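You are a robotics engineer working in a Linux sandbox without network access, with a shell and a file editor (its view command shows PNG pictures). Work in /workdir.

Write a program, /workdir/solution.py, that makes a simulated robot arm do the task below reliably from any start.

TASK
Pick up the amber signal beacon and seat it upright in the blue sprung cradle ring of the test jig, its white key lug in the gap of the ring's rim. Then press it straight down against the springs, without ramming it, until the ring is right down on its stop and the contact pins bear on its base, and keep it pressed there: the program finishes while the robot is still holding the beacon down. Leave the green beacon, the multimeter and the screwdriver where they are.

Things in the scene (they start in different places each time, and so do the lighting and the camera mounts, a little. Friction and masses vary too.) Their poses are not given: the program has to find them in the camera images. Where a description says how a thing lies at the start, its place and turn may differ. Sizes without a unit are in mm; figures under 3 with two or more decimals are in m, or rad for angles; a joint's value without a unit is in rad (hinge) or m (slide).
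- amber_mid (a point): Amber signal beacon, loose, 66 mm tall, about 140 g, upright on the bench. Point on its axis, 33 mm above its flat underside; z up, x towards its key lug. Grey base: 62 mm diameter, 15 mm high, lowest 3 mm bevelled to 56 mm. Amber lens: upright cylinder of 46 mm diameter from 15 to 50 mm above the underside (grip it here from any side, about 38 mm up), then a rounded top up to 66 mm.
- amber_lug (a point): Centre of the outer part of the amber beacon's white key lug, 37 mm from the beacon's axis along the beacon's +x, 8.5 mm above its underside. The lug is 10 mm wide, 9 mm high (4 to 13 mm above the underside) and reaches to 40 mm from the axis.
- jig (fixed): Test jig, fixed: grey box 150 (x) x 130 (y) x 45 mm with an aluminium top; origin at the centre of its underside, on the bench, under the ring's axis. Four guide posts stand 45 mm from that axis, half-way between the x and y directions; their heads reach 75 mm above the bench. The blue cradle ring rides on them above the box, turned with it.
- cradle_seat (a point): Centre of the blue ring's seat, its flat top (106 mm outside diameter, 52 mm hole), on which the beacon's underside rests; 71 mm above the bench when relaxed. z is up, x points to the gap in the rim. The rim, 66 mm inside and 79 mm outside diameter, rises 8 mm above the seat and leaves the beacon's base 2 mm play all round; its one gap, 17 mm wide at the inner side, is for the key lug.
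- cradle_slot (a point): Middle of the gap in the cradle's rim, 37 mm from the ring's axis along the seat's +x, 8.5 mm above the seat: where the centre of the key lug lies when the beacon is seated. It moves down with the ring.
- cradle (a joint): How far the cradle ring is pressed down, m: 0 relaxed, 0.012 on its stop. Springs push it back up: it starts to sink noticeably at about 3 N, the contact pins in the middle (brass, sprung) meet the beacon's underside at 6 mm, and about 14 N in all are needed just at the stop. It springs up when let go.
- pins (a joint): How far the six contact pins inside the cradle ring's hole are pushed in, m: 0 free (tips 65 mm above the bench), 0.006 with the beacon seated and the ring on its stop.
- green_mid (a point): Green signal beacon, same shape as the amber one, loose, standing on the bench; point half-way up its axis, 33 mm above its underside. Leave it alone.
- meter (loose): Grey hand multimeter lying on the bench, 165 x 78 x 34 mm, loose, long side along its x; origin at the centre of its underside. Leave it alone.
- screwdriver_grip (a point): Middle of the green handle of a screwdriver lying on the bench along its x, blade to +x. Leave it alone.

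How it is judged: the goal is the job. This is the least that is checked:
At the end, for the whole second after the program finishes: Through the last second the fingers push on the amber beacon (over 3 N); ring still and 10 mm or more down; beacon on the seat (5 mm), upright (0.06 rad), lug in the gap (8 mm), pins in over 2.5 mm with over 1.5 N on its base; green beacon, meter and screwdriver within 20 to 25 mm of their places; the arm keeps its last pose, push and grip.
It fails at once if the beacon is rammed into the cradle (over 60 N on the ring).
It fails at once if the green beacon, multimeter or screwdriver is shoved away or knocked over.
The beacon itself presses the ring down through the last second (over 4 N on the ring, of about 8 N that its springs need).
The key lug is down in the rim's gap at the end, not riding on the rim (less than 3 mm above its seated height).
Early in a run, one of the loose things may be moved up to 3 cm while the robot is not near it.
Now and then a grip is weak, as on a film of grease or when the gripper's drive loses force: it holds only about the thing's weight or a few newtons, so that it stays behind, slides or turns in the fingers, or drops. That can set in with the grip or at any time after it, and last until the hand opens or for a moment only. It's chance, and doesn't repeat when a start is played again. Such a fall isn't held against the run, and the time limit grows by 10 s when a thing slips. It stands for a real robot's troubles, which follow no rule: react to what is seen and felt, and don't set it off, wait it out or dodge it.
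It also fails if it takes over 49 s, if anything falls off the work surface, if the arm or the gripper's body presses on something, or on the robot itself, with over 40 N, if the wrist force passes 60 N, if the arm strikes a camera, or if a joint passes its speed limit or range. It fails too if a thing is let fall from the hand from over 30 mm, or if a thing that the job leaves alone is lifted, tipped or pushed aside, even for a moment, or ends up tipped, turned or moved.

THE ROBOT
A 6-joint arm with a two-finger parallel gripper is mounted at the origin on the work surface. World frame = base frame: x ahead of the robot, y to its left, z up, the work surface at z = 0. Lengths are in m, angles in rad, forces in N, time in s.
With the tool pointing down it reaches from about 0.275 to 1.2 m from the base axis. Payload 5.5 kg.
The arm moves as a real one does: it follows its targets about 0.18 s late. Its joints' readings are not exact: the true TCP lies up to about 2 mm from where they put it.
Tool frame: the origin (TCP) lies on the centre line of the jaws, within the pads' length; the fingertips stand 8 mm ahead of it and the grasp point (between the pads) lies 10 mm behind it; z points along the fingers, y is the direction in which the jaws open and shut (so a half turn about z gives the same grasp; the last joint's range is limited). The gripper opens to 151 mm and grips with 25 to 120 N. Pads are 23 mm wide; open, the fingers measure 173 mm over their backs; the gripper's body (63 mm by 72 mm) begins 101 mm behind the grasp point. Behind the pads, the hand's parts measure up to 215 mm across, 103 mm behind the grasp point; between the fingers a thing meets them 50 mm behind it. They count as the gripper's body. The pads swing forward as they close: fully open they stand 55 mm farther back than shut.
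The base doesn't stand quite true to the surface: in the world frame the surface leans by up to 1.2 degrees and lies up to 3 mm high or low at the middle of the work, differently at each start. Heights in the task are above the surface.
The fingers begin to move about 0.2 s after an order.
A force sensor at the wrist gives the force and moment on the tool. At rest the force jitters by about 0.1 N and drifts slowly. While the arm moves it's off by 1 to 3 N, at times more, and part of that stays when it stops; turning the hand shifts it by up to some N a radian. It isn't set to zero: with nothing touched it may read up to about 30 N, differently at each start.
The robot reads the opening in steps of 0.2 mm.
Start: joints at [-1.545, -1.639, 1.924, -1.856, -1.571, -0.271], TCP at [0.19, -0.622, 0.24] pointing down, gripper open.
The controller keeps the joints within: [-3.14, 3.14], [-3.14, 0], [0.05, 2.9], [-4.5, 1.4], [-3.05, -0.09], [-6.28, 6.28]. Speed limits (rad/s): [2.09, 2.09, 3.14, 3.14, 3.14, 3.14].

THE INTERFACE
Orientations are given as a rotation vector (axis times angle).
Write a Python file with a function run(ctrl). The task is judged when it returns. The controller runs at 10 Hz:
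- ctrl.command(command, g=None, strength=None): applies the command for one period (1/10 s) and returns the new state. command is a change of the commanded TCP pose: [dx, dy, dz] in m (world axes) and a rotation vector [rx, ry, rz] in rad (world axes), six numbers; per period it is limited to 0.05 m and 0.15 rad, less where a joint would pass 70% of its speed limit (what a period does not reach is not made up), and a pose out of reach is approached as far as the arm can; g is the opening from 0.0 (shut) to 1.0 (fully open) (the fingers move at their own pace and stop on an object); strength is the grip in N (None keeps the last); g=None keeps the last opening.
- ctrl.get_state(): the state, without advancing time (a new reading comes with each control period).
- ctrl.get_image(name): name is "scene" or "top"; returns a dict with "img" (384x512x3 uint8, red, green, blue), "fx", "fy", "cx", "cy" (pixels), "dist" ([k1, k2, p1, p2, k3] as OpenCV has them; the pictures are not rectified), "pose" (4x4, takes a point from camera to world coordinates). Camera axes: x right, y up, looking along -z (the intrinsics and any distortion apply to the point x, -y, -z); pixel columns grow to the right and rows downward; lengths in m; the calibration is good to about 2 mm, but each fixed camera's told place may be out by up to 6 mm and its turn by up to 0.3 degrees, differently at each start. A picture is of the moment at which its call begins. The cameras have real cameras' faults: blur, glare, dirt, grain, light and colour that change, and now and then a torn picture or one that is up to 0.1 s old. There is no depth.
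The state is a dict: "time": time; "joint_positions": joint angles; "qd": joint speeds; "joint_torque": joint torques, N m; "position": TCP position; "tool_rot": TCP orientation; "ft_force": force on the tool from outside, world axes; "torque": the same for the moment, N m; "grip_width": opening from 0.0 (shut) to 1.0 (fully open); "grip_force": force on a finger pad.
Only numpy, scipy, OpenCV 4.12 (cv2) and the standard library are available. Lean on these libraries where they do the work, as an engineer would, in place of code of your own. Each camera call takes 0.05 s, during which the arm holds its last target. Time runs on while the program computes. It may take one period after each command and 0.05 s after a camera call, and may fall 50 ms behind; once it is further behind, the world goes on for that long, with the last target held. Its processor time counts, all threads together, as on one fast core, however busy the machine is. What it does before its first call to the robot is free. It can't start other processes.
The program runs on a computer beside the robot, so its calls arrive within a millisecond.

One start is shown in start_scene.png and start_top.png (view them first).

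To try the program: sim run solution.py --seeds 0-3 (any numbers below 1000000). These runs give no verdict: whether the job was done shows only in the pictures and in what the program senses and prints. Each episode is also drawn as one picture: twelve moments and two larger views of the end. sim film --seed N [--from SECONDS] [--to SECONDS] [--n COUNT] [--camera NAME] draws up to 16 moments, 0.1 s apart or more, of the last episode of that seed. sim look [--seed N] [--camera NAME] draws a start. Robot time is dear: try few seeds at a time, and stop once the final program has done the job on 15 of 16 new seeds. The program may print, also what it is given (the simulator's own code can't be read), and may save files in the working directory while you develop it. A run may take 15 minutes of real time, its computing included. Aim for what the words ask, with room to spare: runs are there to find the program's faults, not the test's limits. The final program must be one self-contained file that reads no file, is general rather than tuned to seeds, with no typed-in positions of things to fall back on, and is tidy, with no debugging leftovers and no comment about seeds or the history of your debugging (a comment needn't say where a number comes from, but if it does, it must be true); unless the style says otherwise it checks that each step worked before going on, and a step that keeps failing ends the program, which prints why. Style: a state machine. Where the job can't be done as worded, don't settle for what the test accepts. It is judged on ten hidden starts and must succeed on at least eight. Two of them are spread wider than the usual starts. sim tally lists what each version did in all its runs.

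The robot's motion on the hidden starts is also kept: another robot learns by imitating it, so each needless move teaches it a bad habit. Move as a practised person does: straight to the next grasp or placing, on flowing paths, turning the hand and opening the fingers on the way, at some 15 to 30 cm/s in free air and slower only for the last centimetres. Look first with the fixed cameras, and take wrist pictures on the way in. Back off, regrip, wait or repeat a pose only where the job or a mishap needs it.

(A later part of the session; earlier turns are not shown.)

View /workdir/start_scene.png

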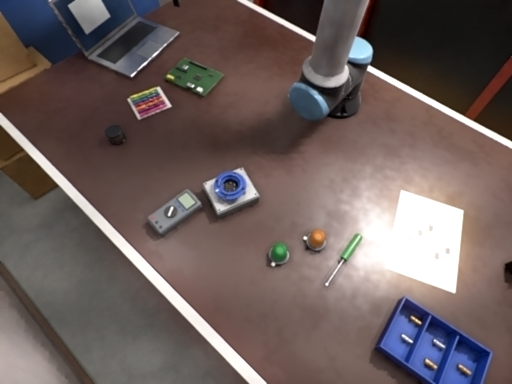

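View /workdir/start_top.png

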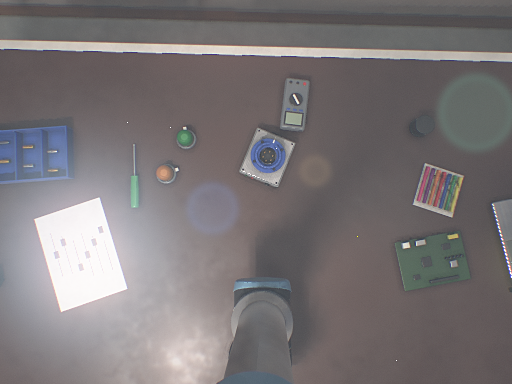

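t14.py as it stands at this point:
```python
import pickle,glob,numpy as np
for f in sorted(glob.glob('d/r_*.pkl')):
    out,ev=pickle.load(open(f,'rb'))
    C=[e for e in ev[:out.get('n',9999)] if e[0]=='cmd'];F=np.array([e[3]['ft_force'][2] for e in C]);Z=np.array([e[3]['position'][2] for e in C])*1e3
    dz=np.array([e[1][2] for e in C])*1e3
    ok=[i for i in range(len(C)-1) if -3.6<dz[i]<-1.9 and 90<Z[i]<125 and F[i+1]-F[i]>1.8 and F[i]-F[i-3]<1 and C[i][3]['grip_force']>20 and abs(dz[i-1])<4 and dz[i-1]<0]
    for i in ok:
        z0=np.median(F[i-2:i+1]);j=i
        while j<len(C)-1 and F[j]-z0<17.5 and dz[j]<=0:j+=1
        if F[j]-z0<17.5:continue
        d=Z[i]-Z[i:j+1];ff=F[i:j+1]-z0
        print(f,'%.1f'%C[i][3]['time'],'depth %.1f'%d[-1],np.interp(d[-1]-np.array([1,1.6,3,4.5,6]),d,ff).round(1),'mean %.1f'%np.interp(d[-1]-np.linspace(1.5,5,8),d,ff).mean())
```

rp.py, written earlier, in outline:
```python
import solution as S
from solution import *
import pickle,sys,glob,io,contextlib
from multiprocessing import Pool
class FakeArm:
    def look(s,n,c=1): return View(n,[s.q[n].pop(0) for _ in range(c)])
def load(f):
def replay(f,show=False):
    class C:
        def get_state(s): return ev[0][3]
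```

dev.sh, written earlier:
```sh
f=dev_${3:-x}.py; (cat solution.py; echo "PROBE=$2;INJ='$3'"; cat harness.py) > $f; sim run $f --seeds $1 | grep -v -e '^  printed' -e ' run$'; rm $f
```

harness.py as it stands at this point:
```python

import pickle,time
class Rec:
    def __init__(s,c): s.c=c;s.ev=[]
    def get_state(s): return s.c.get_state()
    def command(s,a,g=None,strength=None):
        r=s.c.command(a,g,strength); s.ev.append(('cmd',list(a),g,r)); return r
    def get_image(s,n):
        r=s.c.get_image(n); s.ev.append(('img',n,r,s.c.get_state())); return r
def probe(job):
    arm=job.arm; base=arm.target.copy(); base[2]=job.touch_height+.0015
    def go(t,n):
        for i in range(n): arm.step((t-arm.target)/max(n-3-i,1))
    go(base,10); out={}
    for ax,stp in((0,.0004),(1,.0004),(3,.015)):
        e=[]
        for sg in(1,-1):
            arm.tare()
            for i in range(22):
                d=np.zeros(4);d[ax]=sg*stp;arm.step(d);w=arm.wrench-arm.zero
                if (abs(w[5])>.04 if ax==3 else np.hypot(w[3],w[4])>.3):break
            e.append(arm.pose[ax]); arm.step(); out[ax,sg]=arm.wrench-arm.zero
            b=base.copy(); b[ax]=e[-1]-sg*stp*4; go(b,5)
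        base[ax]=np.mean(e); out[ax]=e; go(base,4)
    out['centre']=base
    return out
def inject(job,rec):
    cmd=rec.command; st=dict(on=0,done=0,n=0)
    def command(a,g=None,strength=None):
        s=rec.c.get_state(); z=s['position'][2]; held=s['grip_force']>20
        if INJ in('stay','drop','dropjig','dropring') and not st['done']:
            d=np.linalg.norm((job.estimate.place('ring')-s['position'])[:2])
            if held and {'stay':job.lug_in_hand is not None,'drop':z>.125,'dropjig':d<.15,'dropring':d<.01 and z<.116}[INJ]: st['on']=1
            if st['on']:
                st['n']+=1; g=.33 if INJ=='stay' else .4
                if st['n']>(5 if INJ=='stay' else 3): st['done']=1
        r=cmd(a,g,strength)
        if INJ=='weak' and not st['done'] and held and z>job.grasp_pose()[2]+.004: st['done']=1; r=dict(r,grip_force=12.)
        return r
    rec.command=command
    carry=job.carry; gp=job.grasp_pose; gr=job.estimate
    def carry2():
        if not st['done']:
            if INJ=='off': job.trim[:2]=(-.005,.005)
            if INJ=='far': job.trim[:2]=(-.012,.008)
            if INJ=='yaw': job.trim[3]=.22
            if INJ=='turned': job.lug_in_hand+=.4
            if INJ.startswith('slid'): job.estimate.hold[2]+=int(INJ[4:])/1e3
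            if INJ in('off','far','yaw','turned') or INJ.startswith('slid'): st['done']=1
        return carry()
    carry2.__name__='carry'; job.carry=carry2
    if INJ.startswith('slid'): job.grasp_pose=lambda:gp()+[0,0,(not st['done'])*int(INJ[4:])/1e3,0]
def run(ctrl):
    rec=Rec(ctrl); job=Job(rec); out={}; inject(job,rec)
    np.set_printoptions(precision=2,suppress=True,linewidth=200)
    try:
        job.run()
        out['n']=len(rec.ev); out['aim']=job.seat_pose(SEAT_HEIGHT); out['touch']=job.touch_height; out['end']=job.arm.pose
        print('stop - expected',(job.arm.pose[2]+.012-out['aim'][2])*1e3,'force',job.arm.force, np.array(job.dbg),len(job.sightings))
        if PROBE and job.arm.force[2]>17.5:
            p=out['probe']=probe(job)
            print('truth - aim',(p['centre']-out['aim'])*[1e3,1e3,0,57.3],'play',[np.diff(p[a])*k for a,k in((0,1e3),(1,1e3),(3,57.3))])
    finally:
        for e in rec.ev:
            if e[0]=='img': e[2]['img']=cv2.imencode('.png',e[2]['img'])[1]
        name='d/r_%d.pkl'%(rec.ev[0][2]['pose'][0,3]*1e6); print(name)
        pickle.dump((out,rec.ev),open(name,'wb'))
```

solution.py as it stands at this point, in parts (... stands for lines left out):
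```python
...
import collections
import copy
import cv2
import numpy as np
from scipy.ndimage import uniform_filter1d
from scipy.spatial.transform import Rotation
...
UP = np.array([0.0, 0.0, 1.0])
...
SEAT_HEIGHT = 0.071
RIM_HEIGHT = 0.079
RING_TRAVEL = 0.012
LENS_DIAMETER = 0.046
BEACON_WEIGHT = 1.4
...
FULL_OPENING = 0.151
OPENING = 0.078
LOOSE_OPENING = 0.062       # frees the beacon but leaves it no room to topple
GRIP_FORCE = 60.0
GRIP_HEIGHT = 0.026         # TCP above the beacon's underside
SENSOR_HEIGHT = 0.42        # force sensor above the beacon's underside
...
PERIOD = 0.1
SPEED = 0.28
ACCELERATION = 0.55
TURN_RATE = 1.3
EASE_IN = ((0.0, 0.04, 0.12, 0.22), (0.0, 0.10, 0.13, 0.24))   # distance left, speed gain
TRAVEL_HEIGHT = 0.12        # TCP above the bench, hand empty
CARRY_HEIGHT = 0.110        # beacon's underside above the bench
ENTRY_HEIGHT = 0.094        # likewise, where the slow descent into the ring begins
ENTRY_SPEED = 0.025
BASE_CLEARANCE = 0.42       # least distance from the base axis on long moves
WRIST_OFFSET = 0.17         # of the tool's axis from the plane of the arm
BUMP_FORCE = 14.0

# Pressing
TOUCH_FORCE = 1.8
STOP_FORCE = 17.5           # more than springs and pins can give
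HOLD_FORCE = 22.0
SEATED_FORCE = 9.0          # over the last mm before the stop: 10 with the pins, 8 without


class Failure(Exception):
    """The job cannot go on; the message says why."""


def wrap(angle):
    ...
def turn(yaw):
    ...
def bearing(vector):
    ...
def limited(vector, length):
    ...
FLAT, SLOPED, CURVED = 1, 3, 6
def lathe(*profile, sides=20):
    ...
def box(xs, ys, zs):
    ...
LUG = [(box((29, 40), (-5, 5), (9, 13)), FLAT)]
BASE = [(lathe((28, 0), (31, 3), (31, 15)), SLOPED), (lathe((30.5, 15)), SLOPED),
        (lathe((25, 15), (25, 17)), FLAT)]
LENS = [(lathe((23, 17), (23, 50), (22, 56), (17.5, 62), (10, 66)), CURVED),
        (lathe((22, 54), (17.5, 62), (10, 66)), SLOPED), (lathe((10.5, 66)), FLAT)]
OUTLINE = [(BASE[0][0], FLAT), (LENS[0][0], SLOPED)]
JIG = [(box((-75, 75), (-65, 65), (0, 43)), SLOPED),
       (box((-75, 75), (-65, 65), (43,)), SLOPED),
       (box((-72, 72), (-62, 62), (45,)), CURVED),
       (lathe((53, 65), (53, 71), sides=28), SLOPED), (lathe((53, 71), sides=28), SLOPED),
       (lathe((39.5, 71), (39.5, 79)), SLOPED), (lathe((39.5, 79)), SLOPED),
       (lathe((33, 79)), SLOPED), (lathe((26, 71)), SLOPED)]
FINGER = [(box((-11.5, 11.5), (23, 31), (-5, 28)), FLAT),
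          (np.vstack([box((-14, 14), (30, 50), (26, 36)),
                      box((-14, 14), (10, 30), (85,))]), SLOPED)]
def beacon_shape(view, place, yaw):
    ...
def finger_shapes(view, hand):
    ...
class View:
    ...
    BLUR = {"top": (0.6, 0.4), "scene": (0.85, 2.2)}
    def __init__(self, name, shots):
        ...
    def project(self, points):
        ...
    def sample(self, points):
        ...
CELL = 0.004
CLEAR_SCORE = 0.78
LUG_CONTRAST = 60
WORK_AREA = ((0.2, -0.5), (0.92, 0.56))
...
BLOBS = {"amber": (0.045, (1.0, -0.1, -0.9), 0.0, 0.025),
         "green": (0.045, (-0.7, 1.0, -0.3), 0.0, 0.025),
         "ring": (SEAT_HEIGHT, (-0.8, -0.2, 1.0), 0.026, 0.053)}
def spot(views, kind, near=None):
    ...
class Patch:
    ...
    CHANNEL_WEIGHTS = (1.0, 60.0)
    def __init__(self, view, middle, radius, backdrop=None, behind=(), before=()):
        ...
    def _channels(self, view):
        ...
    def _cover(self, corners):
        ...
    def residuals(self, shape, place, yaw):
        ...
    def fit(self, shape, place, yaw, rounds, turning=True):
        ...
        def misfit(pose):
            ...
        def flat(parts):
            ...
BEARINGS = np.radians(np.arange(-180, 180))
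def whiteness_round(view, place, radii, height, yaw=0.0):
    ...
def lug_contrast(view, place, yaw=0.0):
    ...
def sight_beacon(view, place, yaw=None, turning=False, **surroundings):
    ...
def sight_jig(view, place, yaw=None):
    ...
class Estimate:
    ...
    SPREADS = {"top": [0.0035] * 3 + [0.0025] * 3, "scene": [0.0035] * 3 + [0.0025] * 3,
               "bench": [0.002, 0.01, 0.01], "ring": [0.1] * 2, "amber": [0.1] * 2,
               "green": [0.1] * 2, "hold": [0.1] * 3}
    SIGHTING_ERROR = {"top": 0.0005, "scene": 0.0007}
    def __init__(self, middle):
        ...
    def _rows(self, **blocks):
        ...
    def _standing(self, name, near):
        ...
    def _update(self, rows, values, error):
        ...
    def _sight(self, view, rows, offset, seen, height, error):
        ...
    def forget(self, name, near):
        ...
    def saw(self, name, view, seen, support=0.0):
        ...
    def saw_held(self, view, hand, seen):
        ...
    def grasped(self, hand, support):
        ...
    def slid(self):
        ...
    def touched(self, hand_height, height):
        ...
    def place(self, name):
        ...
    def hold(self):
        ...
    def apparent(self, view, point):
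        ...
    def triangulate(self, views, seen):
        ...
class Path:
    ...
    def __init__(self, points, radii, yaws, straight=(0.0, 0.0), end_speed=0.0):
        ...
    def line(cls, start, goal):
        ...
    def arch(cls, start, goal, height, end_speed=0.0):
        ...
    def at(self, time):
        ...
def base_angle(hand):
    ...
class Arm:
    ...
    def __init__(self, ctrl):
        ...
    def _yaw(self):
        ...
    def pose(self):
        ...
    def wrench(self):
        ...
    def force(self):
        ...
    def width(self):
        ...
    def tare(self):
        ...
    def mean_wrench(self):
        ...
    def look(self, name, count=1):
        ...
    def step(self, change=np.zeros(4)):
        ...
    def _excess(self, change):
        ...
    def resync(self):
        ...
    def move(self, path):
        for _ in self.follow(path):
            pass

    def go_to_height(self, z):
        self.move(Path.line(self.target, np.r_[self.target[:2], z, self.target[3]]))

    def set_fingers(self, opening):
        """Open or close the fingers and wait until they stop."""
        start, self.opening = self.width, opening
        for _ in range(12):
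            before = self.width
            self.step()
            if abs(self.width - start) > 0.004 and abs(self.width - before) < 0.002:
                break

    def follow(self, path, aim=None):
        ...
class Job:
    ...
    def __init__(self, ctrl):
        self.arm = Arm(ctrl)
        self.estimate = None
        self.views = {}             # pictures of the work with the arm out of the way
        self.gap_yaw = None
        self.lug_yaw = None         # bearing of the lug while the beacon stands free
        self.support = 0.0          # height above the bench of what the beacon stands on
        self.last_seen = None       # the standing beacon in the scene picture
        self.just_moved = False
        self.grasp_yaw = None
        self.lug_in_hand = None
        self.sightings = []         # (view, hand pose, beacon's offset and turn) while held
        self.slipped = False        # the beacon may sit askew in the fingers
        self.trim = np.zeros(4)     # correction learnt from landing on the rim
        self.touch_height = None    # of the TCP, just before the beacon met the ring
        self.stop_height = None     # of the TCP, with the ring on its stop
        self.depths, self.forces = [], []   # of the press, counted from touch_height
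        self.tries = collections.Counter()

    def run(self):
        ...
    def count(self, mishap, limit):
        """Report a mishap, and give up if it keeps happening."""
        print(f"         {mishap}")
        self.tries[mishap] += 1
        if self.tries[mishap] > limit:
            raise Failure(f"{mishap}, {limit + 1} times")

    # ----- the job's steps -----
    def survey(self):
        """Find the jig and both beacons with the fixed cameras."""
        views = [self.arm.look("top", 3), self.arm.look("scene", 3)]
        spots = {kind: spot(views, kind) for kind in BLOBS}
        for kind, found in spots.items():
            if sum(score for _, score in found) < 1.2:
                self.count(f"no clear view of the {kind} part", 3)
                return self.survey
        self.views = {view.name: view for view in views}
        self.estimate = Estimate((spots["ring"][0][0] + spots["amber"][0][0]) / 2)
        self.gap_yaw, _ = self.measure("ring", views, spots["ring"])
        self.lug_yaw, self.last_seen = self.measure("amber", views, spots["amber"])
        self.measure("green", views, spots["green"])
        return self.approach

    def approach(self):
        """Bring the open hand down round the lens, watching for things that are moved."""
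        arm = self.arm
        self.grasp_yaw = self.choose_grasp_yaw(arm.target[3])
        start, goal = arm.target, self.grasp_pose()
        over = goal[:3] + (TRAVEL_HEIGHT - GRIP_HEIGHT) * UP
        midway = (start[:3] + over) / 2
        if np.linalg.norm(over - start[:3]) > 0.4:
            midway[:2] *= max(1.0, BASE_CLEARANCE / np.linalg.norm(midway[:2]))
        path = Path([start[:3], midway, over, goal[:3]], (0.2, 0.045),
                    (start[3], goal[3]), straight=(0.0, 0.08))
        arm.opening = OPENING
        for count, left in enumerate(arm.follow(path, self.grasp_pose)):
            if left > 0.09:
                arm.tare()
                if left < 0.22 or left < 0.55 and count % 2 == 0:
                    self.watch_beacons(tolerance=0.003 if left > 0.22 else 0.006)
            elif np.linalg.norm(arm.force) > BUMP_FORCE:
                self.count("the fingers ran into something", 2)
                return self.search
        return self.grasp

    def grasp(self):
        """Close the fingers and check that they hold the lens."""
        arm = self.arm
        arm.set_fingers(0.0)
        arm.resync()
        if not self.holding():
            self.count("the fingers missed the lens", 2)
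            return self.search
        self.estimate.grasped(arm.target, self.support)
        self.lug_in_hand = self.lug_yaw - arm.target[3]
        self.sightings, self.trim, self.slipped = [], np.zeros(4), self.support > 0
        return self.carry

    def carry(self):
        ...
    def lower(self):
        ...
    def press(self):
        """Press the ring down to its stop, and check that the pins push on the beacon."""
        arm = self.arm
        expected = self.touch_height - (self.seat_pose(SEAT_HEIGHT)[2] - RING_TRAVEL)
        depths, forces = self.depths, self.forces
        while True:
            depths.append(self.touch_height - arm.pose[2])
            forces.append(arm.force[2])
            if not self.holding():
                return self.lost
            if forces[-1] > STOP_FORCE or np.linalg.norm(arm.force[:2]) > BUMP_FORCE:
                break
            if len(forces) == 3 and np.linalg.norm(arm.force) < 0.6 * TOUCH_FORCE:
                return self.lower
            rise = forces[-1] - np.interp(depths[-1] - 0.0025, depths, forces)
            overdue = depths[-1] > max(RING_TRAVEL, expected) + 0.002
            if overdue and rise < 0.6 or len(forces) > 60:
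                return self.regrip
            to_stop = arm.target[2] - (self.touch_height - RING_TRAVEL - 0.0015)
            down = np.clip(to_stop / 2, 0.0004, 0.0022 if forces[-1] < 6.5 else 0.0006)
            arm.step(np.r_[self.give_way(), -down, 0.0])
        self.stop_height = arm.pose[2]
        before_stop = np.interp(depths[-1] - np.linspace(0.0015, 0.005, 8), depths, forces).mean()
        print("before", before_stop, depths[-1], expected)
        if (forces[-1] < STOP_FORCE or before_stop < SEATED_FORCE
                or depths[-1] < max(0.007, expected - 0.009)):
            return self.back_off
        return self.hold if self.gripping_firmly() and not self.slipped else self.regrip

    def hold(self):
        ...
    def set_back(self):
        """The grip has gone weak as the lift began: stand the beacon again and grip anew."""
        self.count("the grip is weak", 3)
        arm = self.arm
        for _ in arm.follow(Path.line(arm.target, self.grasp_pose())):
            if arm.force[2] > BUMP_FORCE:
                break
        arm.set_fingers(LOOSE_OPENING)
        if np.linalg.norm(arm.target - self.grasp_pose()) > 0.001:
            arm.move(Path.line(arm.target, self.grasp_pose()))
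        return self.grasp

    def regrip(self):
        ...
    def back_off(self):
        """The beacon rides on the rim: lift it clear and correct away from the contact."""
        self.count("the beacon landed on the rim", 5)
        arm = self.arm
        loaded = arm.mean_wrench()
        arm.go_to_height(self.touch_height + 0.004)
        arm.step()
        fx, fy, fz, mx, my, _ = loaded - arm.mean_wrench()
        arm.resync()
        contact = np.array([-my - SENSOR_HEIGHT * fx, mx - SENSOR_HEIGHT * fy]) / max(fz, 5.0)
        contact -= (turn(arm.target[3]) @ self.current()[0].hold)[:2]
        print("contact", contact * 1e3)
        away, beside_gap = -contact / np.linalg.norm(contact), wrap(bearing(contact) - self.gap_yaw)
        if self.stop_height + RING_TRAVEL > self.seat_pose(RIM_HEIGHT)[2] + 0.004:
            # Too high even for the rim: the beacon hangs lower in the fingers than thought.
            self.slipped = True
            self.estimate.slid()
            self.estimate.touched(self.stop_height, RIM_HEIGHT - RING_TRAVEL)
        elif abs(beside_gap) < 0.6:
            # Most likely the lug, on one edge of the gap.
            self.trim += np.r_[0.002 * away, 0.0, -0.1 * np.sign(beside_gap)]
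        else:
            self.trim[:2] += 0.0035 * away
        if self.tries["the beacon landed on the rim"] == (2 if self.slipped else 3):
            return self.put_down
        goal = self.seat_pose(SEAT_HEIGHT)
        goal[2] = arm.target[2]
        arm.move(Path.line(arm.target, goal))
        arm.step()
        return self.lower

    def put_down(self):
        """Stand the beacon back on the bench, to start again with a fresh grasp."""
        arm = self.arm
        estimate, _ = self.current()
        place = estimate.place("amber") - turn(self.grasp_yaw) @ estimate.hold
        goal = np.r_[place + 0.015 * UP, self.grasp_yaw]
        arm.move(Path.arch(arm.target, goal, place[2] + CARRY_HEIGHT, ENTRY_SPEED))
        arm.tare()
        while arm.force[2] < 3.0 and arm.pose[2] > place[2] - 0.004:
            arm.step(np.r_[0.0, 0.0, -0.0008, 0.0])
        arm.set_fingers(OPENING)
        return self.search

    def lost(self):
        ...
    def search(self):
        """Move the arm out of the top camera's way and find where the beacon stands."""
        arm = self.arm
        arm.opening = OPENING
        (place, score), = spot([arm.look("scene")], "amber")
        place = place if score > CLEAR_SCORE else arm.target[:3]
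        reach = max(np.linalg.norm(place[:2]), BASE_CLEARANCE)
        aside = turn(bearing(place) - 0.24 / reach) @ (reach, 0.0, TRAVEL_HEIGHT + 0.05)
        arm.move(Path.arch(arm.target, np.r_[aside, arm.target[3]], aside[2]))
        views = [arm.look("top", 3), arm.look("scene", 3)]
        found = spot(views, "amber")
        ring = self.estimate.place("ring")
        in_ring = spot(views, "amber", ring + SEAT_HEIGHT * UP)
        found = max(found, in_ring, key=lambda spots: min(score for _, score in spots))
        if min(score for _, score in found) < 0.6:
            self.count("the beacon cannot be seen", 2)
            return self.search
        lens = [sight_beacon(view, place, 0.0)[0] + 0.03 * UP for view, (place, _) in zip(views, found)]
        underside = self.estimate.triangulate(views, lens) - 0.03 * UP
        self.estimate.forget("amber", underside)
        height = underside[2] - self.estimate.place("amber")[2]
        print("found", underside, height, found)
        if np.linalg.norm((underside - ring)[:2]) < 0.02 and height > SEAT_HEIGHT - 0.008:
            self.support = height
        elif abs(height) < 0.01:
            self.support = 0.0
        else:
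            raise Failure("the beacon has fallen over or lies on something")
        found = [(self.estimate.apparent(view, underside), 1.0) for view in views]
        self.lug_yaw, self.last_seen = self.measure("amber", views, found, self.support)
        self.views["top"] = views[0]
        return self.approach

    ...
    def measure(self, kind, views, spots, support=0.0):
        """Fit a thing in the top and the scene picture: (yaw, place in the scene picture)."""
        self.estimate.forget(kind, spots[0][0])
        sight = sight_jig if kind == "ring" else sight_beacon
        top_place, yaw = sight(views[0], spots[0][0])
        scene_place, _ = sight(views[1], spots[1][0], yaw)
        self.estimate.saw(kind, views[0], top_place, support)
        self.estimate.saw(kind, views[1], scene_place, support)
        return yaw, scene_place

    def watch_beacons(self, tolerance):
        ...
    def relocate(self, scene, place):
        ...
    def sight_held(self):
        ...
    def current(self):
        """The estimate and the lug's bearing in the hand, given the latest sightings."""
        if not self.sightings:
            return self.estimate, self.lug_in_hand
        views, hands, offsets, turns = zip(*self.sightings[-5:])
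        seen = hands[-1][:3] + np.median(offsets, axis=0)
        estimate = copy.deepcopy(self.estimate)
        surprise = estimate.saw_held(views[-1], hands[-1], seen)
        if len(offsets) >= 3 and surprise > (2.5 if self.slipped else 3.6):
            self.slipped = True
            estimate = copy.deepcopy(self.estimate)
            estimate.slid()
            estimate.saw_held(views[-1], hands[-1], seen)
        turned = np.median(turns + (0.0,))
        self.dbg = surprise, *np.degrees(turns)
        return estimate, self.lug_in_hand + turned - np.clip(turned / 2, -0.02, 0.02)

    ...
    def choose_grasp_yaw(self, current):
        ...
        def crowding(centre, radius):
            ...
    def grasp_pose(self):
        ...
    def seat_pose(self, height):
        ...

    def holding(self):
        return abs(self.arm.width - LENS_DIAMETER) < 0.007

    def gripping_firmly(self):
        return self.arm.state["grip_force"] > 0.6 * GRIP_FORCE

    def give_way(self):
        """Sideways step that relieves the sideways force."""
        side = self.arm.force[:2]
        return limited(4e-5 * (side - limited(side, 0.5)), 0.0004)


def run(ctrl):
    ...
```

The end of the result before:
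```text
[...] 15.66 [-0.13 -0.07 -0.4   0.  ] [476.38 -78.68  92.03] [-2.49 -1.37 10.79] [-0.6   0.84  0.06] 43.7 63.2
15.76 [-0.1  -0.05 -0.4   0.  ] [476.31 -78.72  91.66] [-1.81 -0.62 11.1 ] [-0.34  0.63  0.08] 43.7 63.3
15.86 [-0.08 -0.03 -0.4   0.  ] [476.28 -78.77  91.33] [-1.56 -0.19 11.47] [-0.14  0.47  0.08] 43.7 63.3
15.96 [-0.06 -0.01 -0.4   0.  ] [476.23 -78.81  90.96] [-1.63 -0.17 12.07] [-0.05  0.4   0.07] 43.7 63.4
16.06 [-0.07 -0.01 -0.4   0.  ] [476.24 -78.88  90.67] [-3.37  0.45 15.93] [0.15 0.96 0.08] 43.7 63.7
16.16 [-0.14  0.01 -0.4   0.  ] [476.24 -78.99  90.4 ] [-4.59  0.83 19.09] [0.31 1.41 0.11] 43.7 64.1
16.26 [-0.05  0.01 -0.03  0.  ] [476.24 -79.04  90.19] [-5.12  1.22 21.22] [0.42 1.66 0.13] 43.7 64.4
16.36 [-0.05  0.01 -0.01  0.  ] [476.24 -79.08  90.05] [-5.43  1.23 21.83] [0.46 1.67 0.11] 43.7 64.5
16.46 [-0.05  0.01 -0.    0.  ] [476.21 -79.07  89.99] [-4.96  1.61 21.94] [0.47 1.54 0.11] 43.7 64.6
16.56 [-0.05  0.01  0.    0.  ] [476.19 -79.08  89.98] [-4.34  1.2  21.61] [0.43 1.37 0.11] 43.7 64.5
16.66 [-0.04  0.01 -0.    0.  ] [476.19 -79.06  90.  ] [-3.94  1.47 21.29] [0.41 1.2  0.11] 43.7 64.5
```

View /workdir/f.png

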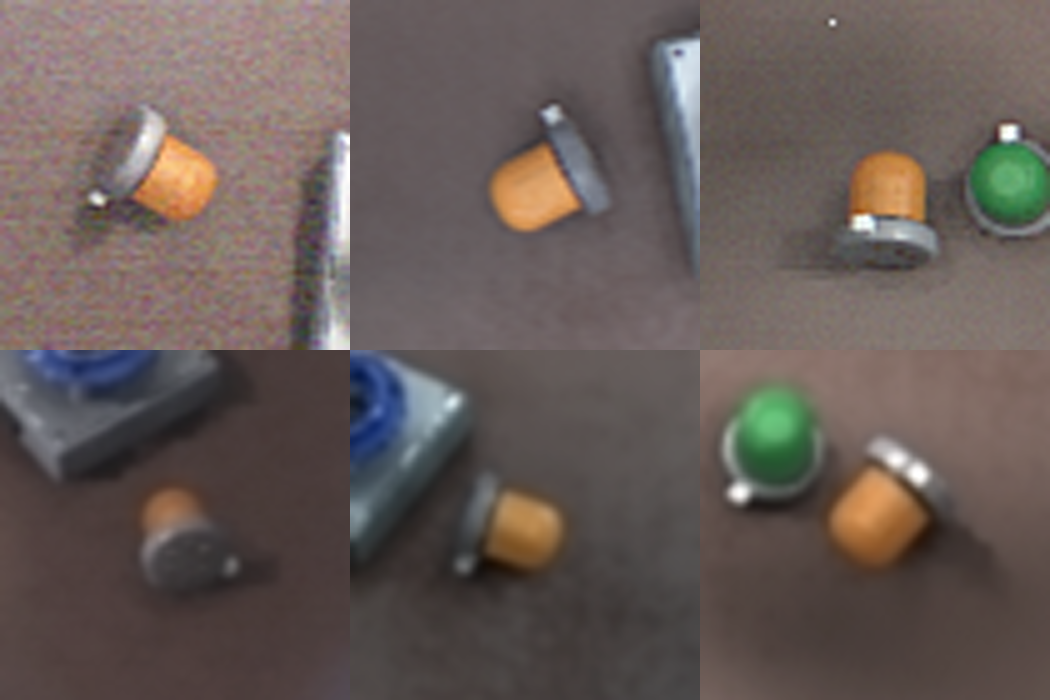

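```bash
cd /workdir; cat > t14.py <<'E'
import pickle,glob,numpy as np
np.set_printoptions(precision=1,suppress=True,linewidth=200)
R=[]
for f in sorted(glob.glob('d/r_*.pkl')):
    out,ev=pickle.load(open(f,'rb'))
    C=[e for e in ev[:out.get('n',9999)] if e[0]=='cmd'];W=np.array([np.r_[e[3]['ft_force'],e[3]['torque']] for e in C]);F=W[:,2];Z=np.array([e[3]['position'][2] for e in C])*1e3
    dz=np.array([e[1][2] for e in C])*1e3
    for i in range(5,len(C)-2):
        if not(abs(dz[i+1]+2.2)<.01 and abs(dz[i]+2.2)>.01 and abs(dz[i+2]+2.2)<.3 and C[i][3]['grip_force']>10):continue
        w0=np.median(W[i-4:i],0) if dz[i]<0 else np.median(W[i-5:i-2],0)-[0,0,1.4,0,0,0];z0=w0[2];j=i
        while j<len(C)-1 and F[j]-z0<17.5 and dz[j]<=0:j+=1
        if F[j]-z0<17.5:continue
        d=Z[i]-Z[i:j+1];ff=F[i:j+1]-z0;w=W[j]-w0
        m=lambda a,b:np.interp(d[-1]-np.linspace(a,b,8)/1,d,ff).mean()
        R.append((m(1.5,5),f[4:10],'%4.1f'%C[i][3]['time'],'d %4.1f'%d[-1],np.array([m(1.5,5),m(.8,2),m(2,4),m(3.5,5),m(.8,5),m(3.5,5)-m(7,9)]),np.array([-w[4]-.42*w[0],w[3]-.42*w[1]])/w[2]*1e3))
for r in sorted(R,key=lambda r:r[0]):print(*r[1:])
E
python3 t14.py
cat > t17.py <<'E'
from rp import *
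def q(v,p):
    p,y=sight_beacon(v,p);P=Patch(v,p+.027*UP,.056);r=P.residuals(beacon_shape(v,p,y),p,y)
    c=whiteness_round(v,p,(.027,.029),.015);o=whiteness_round(v,p,(.038,.042),.0)
    m=P.inside[1]>0;ch=cv2.GaussianBlur(r[1].reshape(P.size//2+1,-1,2),(0,0),.8).reshape(-1,2)[m]
    return np.array([lug_contrast(v,p).max(),100*np.sqrt((r[0][P.inside[0]>0]**2).mean()/P.data[0][P.inside[0]>0].var()),100*np.sqrt((ch**2).sum(1).mean()/P.data[1][m].var(0).sum())])
for f in sorted(glob.glob('d/r_*.pkl')):
    out,ev=load(f);o=[]
    for i,e in enumerate(ev[:-3]):
        if all(x[0]=='img' and x[1]=='top' for x in ev[i:i+3]):
            V=[View('top',[x[2] for x in ev[i:i+3]]),View('scene',[x[2] for x in ev[i+3:i+6]])]
            sp=spot(V,'amber');o.append(q(V[0],sp[0][0]))
    print(f,*o)
E
OMP_NUM_THREADS=1 python3 t17.py
```

```text
425632  7.7 d 11.6 [7.  8.1 7.1 6.4 7.2 1.4] [-16.8  13.3]
476212 12.2 d 10.6 [7.5 8.6 7.7 7.  7.7 2.3] [-15.3  -4.8]
433030  8.3 d 10.7 [ 7.7 10.2  7.9  6.5  8.2  1.6] [ 34.  -11.2]
457604  8.5 d 10.9 [ 8.2 10.5  8.4  6.9  8.6  1.9] [25.9 -4.8]
440320 10.8 d  8.9 [ 8.3 11.3  8.6  7.   9.   4.2] [ -5.3 -11.5]
457604 11.3 d 12.5 [ 8.8 11.2  9.1  7.5  9.3  2.5] [35.7 -7. ]
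457604 14.4 d 14.6 [ 9.  10.9  9.2  8.   9.4  1.7] [37.5  1.3]
422773  8.8 d 10.2 [ 9.2 11.7  9.4  7.9  9.7  4.6] [ -8.3 -14.3]
476313  8.9 d 12.3 [ 9.2 11.9  9.5  7.7  9.7  3.4] [-21.8   0.5]
442261  8.9 d 10.5 [ 9.4 12.   9.7  8.1 10.   1.9] [ -3.3 -14.4]
438204  9.5 d 12.0 [ 9.6 12.1  9.9  8.3 10.1  3.7] [-12.7  -9.6]
440320 25.2 d 11.9 [ 9.8 12.4 10.1  8.4 10.3  3.7] [ -4.2 -18.7]
417760 18.6 d 11.7 [ 9.9 12.2 10.1  8.7 10.3  4.3] [-4.9 -0.9]
442461 15.6 d 10.7 [ 9.9 12.4 10.1  8.5 10.3  3.8] [21.6 -3.6]
436908  9.5 d 11.4 [10.  12.6 10.2  8.7 10.5  4. ] [ 6.8 -6.3]
440780  9.5 d 11.2 [10.  12.5 10.3  8.7 10.5  4.1] [26.4  1.4]
417760 15.6 d 10.0 [10.1 12.6 10.3  8.7 10.5  3.9] [-1.4  5.6]
425632 10.6 d 18.4 [10.1 12.5 10.4  8.8 10.6  2.3] [-19.4  17.3]
449595  9.7 d 12.3 [10.1 12.4 10.5  8.8 10.5  3.4] [-26.5  -2.9]
436651  7.8 d 12.0 [10.1 12.7 10.5  8.7 10.6  3.8] [ 6.6 -5. ]
471292 15.9 d 11.6 [10.1 12.7 10.4  8.8 10.6  3.7] [-18.2   7.4]
426148  9.2 d 14.4 [10.2 12.6 10.5  8.9 10.6  4.2] [25.2  2.7]
477208  8.7 d 11.3 [10.2 12.5 10.4  9.  10.6  4.1] [-22.3  10. ]
433030 10.4 d 17.7 [10.3 12.7 10.6  8.9 10.7  3.9] [-14.8  10. ]
419967  8.9 d 11.6 [10.3 12.7 10.6  9.  10.7  4.2] [19.3 -7.3]
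440780 12.6 d 11.8 [10.4 13.  10.7  8.9 10.9  4.2] [-0.9 12.3]
476212 31.9 d 11.8 [10.4 12.9 10.7  9.  10.9  4.3] [ -1.2 -25.9]
408052  8.8 d 16.0 [10.4 12.8 10.7  9.1 10.9  4.7] [29.1 -3.1]
429368  8.8 d 20.9 [10.5 12.3 10.8  9.4 10.8  3.6] [18.8  3.3]
455235  8.7 d 11.4 [10.6 13.  11.   9.3 11.1  4.4] [7.8 1.1]
437311  9.1 d 18.0 [10.7 12.7 11.   9.4 11.   4.3] [24.2 -0.5]
463110 10.2 d 11.8 [10.7 13.3 11.   9.2 11.2  4. ] [-2.2  0.1]
455235 12.0 d 11.5 [10.7 13.2 11.1  9.3 11.2  4. ] [-9.2  0.4]
442261 12.1 d  8.1 [11.  13.4 11.3  9.8 11.5  4.4] [-2.1 -1.4]
d/r_408052.pkl [136.5  39.7   6.4]
d/r_417760.pkl [142.8  36.3   5.6] [127.1  46.3  24.7]
d/r_418754.pkl [133.5  38.7   9.6] [46.5 52.2 36.3]
d/r_419967.pkl [72.3 21.8 10.8]
d/r_422605.pkl [143.4  33.9   8. ]
d/r_422773.pkl [113.4  52.3  21.6]
d/r_425632.pkl [147.2  39.2   6.5]
d/r_426148.pkl [136.9  40.   12.7]
d/r_429368.pkl [146.5  36.    6.9]
d/r_429712.pkl [158.3  35.8  10.6]
d/r_433030.pkl [112.9  30.1   8.3]
d/r_436651.pkl [150.4  29.7   6.5]
d/r_436908.pkl [148.8  41.    8.6]
d/r_437311.pkl [152.8  29.1  14.1]
d/r_438204.pkl [157.2  23.9   7.8]
d/r_440320.pkl [128.8  22.8   6.8] [144.6  29.6   8.8]
d/r_440550.pkl [144.7  35.2   9.7]
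d/r_440780.pkl [127.6  32.    5.4]
d/r_442261.pkl [154.3  30.1   8.3]
d/r_442461.pkl [127.8  42.7  10. ] [135.6  41.4  30.1]
d/r_443014.pkl [123.5  31.7  12.5]
d/r_449112.pkl [137.2  35.7  10.3] [87.7 53.1 23. ] [92.7 50.9 24.1]
d/r_449595.pkl [88.5 49.9 21.6]
d/r_455235.pkl [156.4  32.1   4.6]
d/r_457604.pkl [160.9  33.9   5.1]
d/r_463110.pkl [149.8  22.5   5.5]
d/r_463227.pkl [134.1  31.4   6.3] [21.3 47.3 12.2]
d/r_471292.pkl [120.6  38.3  13.4]
d/r_476212.pkl [141.3  39.3   8.7] [137.7  34.5   6.9]
d/r_476313.pkl [145.7  32.5   8.3]
d/r_477208.pkl [155.9  34.4  11.3]
```

```bash
cd /workdir; python3 - <<'E'
s=open('solution.py').read()
def rep(a,b):
    global s
    assert s.count(a)==1,(s.count(a),a)
    s=s.replace(a,b)
rep("SEATED_FORCE = 9.0          # over the last mm before the stop: 10 with the pins, 8 without\n","""# Just before the stop, springs and pins push with 12.5 N on a seated beacon, with up to
# 11.2 N on one whose lug rides on the rim, and with 8.5 N on one whose base does.
SEATED_FORCE = 11.0
SEATED_FORCE_AT_LUG = 11.7
""")
a=s.index("        before_stop = np.interp");b=s.index("        return self.hold if")
s=s[:a]+'''        before_stop = np.interp(depths[-1] - np.linspace(0.0008, 0.002, 5), depths, forces).mean()
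        at_lug = (self.contact_point(arm.wrench - arm.zero) @ turn(self.gap_yaw))[0] > 0.016
        print("before", before_stop, at_lug, depths[-1], expected)
        if (forces[-1] < STOP_FORCE or depths[-1] < max(0.007, expected - 0.009)
                or before_stop < (SEATED_FORCE_AT_LUG if at_lug else SEATED_FORCE)):
            return self.back_off
'''+s[b:]
a=s.index('        self.count("the beacon landed on the rim", 5)');b=s.index("        if self.stop_height + RING")
s=s[:a]+'''        arm = self.arm
        loaded = arm.mean_wrench()
        if loaded[2] - arm.zero[2] < self.forces[-1] - 2 or arm.force[2] < self.forces[-1] - 3:
            return self.press   # it has just dropped in after all
        landings = self.count("the beacon landed on the rim", 5)
        arm.go_to_height(self.touch_height + 0.004)
        arm.step()
        contact = self.contact_point(loaded - arm.mean_wrench())
        arm.resync()
        print("contact", contact * 1e3)
        away = -contact / np.linalg.norm(contact)
        beside_gap = wrap(bearing(contact) - self.gap_yaw)
'''+s[b:]
rep("np.r_[0.002 * away, 0.0, -0.1 * np.sign(beside_gap)]","np.r_[0.0012 * away, -0.1 * np.sign(beside_gap)]")
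rep("self.trim[:2] += 0.0035 * away","self.trim[:3] += 0.0035 * away")
rep('if self.tries["the beacon landed on the rim"] == (2','if landings == (2')
rep('''            raise Failure(f"{mishap}, {limit + 1} times")
''','''            raise Failure(f"{mishap}, {limit + 1} times")
        return self.tries[mishap]
''')
rep('"""Report a mishap, and give up if it keeps happening."""','"""Report a mishap and return how often it has happened; give up past the limit."""')
rep('''    def give_way(self):''','''    def contact_point(self, wrench):
        """Where a load acts on the beacon's underside, from its axis."""
        fx, fy, fz, mx, my, _ = wrench
        point = np.array([-my - SENSOR_HEIGHT * fx, mx - SENSOR_HEIGHT * fy, 0.0]) / max(fz, 5.0)
        return point - turn(self.arm.target[3]) @ self.current()[0].hold * (1, 1, 0)

    def give_way(self):''')
rep('''        for _ in arm.follow(Path.line(arm.target, self.grasp_pose())):
            if arm.force[2] > BUMP_FORCE:
                break
''','''        arm.step(arm.pose - arm.target)
        arm.touch_down(self.grasp_pose()[2])
''')
rep('''        while arm.force[2] < 3.0 and arm.pose[2] > place[2] - 0.004:
            arm.step(np.r_[0.0, 0.0, -0.0008, 0.0])
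''','''        arm.touch_down(place[2] - 0.005)
''')
rep('''    def set_fingers(self''','''    def touch_down(self, lowest):
        """Sink slowly until something is felt, or down to the given height."""
        while self.force[2] < 3.0 and self.target[2] > lowest + 1e-6:
            self.step(np.r_[0.0, 0.0, max(-0.001, lowest - self.target[2]), 0.0])

    def set_fingers(self''')
a=s.index('        print("found"');b=s.index("        self.views[\"top\"] = views[0]")
s=s[:a]+'''        in_ring = np.linalg.norm((underside - ring)[:2]) < 0.02 and height > SEAT_HEIGHT - 0.008
        self.support = height if in_ring else 0.0
        found = [(self.estimate.apparent(view, underside), 1.0) for view in views]
        first_contrast = self.lug_contrast
        self.locate_amber(views, found)
        print("found", underside, height, self.lug_contrast / first_contrast)
        if not in_ring and (abs(height) > 0.008 or self.lug_contrast < 0.7 * first_contrast):
            raise Failure("the beacon has fallen over or lies on something")
'''+s[b:]
rep("        in_ring = spot(views, \"amber\", ring + SEAT_HEIGHT * UP)\n        found = max(found, in_ring, key=lambda spots: min(score for _, score in spots))\n","        found = max(spot(views, \"amber\"), spot(views, \"amber\", ring + SEAT_HEIGHT * UP),\n                    key=lambda spots: min(score for _, score in spots))\n")
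rep("        found = spot(views, \"amber\")\n","")
rep('''        self.lug_yaw, self.last_seen = self.measure("amber", views, spots["amber"])
''','''        self.locate_amber(views, spots["amber"])
''')
rep('self.gap_yaw, _ = self.measure','self.gap_yaw, _, _ = self.measure')
rep("(yaw, place in the scene picture)","(yaw, place in each)")
rep('''        return yaw, scene_place
''','''        return yaw, top_place, scene_place

    def locate_amber(self, views, spots):
        self.lug_yaw, from_above, self.last_seen = self.measure("amber", views, spots, self.support)
        self.lug_whiteness = lug_contrast(views[0], from_above).max()
''')
s=s.replace("self.lug_contrast","self.lug_whiteness").replace("first_contrast","upright_whiteness")
rep("        self.support = 0.0  ","        self.lug_whiteness = None   # how well the lug stands out from above\n        self.support = 0.0  ")
open('solution.py','w').write(s)
h=open('harness.py').read()
h=h.replace("[2]+.004","[2]+.0008").replace("np.array(job.dbg)","np.array(getattr(job,'dbg',0))")
open('harness.py','w').write(h)
E
sed -i 's/^        turned = np.median(turns + (0.0,))/&/' solution.py; bash dev.sh 28 0 weak; bash dev.sh 29 0 yaw; bash dev.sh 31 0 yaw; bash dev.sh 32-39 0
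```

```text
seed 28: ran (14.47 s, 0.23 s of it while the program computed)
  peaks (forces smoothed over 0.04 s; joint_speed as a share of its limit): {'wrist_N': 26.55, 'joint_speed': 0.48}
      0.0 s  survey
      0.0 s  approach
    moved [-22.82  12.11   0.  ]
    moved [3.72 1.41 0.  ]
      4.9 s  grasp
      5.5 s  carry
      5.8 s  set_back
             the grip is weak
      7.2 s  grasp
      7.7 s  carry
     10.5 s  lower
     11.6 s  press
    before 12.416097264037502 True 0.01388655432459071 0.014251286522873705
     12.7 s  hold
    Done: the beacon is held on the stop with 25 N
    stop - expected 0.24500823346784717 force [-5.61  0.79 25.11] [ 1.89 -1.63 -1.94 -2.05 -2.34 -1.89] 9
    d/r_440780.pkl
seed 28 drawn, picture: /workdir/pics/film_51_28.png
seed 29: ran (14.9 s, 0.15 s of it while the program computed)
  peaks (forces smoothed over 0.04 s; joint_speed as a share of its limit): {'wrist_N': 27.08, 'joint_speed': 0.41}
      0.0 s  survey
      0.0 s  approach
    moved [-13.55  27.59   0.  ]
    moved [2.39 3.28 0.  ]
      4.6 s  grasp
      5.2 s  carry
      7.3 s  lower
      8.4 s  press
    before 10.66401646956181 True 0.0132778566932584 0.016977499446308317
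      9.3 s  back_off
             the beacon landed on the rim
    contact [33.23  1.01  0.  ]
     10.7 s  lower
     11.1 s  press
    before 13.052091175206893 False 0.016664652632965862 0.017443902769156736
     12.9 s  hold
    Done: the beacon is held on the stop with 22 N
    stop - expected 0.6826560643742874 force [-1.48  0.71 21.82] [ 0.96 -0.71 -1.22 -1.18 -0.96 -0.95] 8
    d/r_457604.pkl
seed 29 drawn, picture: /workdir/pics/film_52_29.png
seed 31: ran (13.49 s, 0.14 s of it while the program computed)
  peaks (forces smoothed over 0.04 s; joint_speed as a share of its limit): {'wrist_N': 24.51, 'joint_speed': 0.44}
      0.0 s  survey
      0.0 s  approach
    moved [-15.37   7.43   0.  ]
      4.2 s  grasp
      4.8 s  carry
      6.9 s  lower
      8.0 s  press
    before 9.781403983888847 True 0.013270909897037844 0.016234781278603866
      8.9 s  back_off
             the beacon landed on the rim
    contact [38.48  6.42  0.  ]
     10.4 s  lower
     11.0 s  press
    before 12.514753505501279 False 0.012497782131956708 0.011937748476038568
     11.8 s  hold
    Done: the beacon is held on the stop with 24 N
    stop - expected -0.7503515825243584 force [-5.44  3.81 24.13] [ 1.24  0.    0.    0.    0.   -3.19] 8
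    d/r_409751.pkl
seed 31 drawn, picture: /workdir/pics/film_53_31.png
seed 32: ran (11.01 s, 0.21 s of it while the program computed)
  peaks (forces smoothed over 0.04 s; joint_speed as a share of its limit): {'wrist_N': 27.86, 'joint_speed': 0.47}
      0.0 s  survey
      0.0 s  approach
      4.4 s  grasp
      5.0 s  carry
      7.1 s  lower
      8.2 s  press
    before 12.752773510306474 False 0.012446298692644853 0.014168731527496467
      9.0 s  hold
    Done: the beacon is held on the stop with 20 N
    stop - expected 1.6396426095443979 force [-1.83  0.31 20.45] [ 1.95  4.27  1.11  0.64  0.5  -0.56] 8
    d/r_437110.pkl
seed 33: ran (11.59 s, 0.19 s of it while the program computed)
  peaks (forces smoothed over 0.04 s; joint_speed as a share of its limit): {'wrist_N': 23.59, 'joint_speed': 0.43}
      0.0 s  survey
      0.0 s  approach
    moved [ 1.13 17.7   0.  ]
      4.4 s  grasp
      5.0 s  carry
      7.4 s  lower
      8.5 s  press
    before 12.439643295339215 False 0.015206649624575616 0.016832162194061265
      9.9 s  hold
    Done: the beacon is held on the stop with 24 N
    stop - expected 1.3666178663835626 force [-4.04  3.26 24.01] [ 1.04  2.38  2.19  5.76  0.3  -1.85] 8
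    d/r_471908.pkl
seed 34: ran (12.16 s, 0.16 s of it while the program computed)
  peaks (forces smoothed over 0.04 s; joint_speed as a share of its limit): {'wrist_N': 29.92, 'joint_speed': 0.42}
      0.0 s  survey
      0.0 s  approach
    moved [-18.46   9.2    0.  ]
      4.5 s  grasp
      5.1 s  carry
      7.8 s  lower
      9.0 s  press
    before 13.039129852805392 False 0.014097209574701966 0.014245082263288952
     10.1 s  hold
    Done: the beacon is held on the stop with 21 N
    stop - expected 0.13953311336591112 force [-1.92  1.75 20.89] [ 0.38 -2.56 -3.32 -2.52 -3.08 -3.03] 8
    d/r_439129.pkl
seed 35: ran (14.42 s, 0.17 s of it while the program computed)
  peaks (forces smoothed over 0.04 s; joint_speed as a share of its limit): {'wrist_N': 30.77, 'joint_speed': 0.57}
      0.0 s  survey
      0.0 s  approach
    moved [14.86 -6.67  0.  ]
      4.6 s  grasp
      5.2 s  carry
      8.7 s  lower
      9.7 s  press
    before 12.73860988259643 False 0.019990350102572024 0.01675428256064121
     12.3 s  hold
    Done: the beacon is held on the stop with 21 N
    stop - expected -3.260549381497127 force [-1.36  1.92 21.15] [ 1.54 -1.68  0.   -1.44 -2.26 -5.65] 8
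    d/r_453017.pkl
seed 36: ran (12.02 s, 0.17 s of it while the program computed)
  peaks (forces smoothed over 0.04 s; joint_speed as a share of its limit): {'wrist_N': 28.48, 'joint_speed': 0.44}
      0.0 s  survey
      0.0 s  approach
    moved [  0.77 -20.31   0.  ]
      4.3 s  grasp
      4.9 s  carry
      7.7 s  lower
      8.7 s  press
    before 12.744369334052147 False 0.014741526529189822 0.016129247364899485
     10.0 s  hold
    Done: the beacon is held on the stop with 21 N
    stop - expected 1.398755890539685 force [-0.56  0.67 20.87] [ 1.59 -5.17 -5.41 -5.21 -5.1  -3.17] 8
    d/r_467338.pkl
seed 37: ran (13.95 s, 0.15 s of it while the program computed)
  peaks (forces smoothed over 0.04 s; joint_speed as a share of its limit): {'wrist_N': 26.46, 'joint_speed': 0.44}
      0.0 s  survey
      0.0 s  approach
    moved [-20.68 -11.96   0.  ]
      5.0 s  grasp
      5.7 s  carry
      8.5 s  lower
      9.7 s  press
    before 12.982749665292664 False 0.019846810919947375 0.014175011346888214
     12.2 s  hold
    Done: the beacon is held on the stop with 25 N
    stop - expected -5.810114190523283 force [-4.91  2.79 25.16] [0.67 1.94 0.82 1.14 1.63 1.83] 8
    d/r_435251.pkl
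seed 38: ran (16.53 s, 0.18 s of it while the program computed)
  peaks (forces smoothed over 0.04 s; joint_speed as a share of its limit): {'wrist_N': 29.09, 'joint_speed': 0.45}
      0.0 s  survey
      0.0 s  approach
    moved [ 22.5  -12.34   0.  ]
    moved [ 3.46 -0.76  0.  ]
      4.5 s  grasp
      5.1 s  carry
      7.6 s  lower
      8.3 s  press
    before 12.21474073108281 False 0.020675024715129636 0.02530821016509384
     11.0 s  regrip
             the beacon slid in the fingers
     13.3 s  press
    before 12.701950104422682 False 0.013560121685704696 0.013891880382891825
     14.5 s  hold
    Done: the beacon is held on the stop with 20 N
    stop - expected 0.2999594667054267 force [-1.88  1.42 19.94] [ 1.2  -3.35 -3.82 -4.18 -3.5  -3.29] 0
    d/r_416775.pkl
seed 39: ran (13.82 s, 0.22 s of it while the program computed)
  peaks (forces smoothed over 0.04 s; joint_speed as a share of its limit): {'wrist_N': 29.51, 'joint_speed': 0.45}
      0.0 s  survey
      0.0 s  approach
      4.8 s  grasp
      5.4 s  carry
      8.3 s  lower
      9.2 s  press
    before 12.602228455959652 False 0.020045670493786583 0.01894823024590836
     11.8 s  hold
    Done: the beacon is held on the stop with 20 N
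    stop - expected -1.1533857253657187 force [-0.88  0.7  20.12] [ 0.39 -6.23 -6.49 -6.89 -5.88 -5.96] 8
    d/r_422080.pkl
seed 32 drawn, picture: /workdir/pics/film_61_32.png
seed 33 drawn, picture: /workdir/pics/film_61_33.png
seed 34 drawn, picture: /workdir/pics/film_61_34.png
seed 35 drawn, picture: /workdir/pics/film_61_35.png
seed 36 drawn, picture: /workdir/pics/film_61_36.png
seed 37 drawn, picture: /workdir/pics/film_61_37.png
seed 38 drawn, picture: /workdir/pics/film_61_38.png
seed 39 drawn, picture: /workdir/pics/film_61_39.png
```

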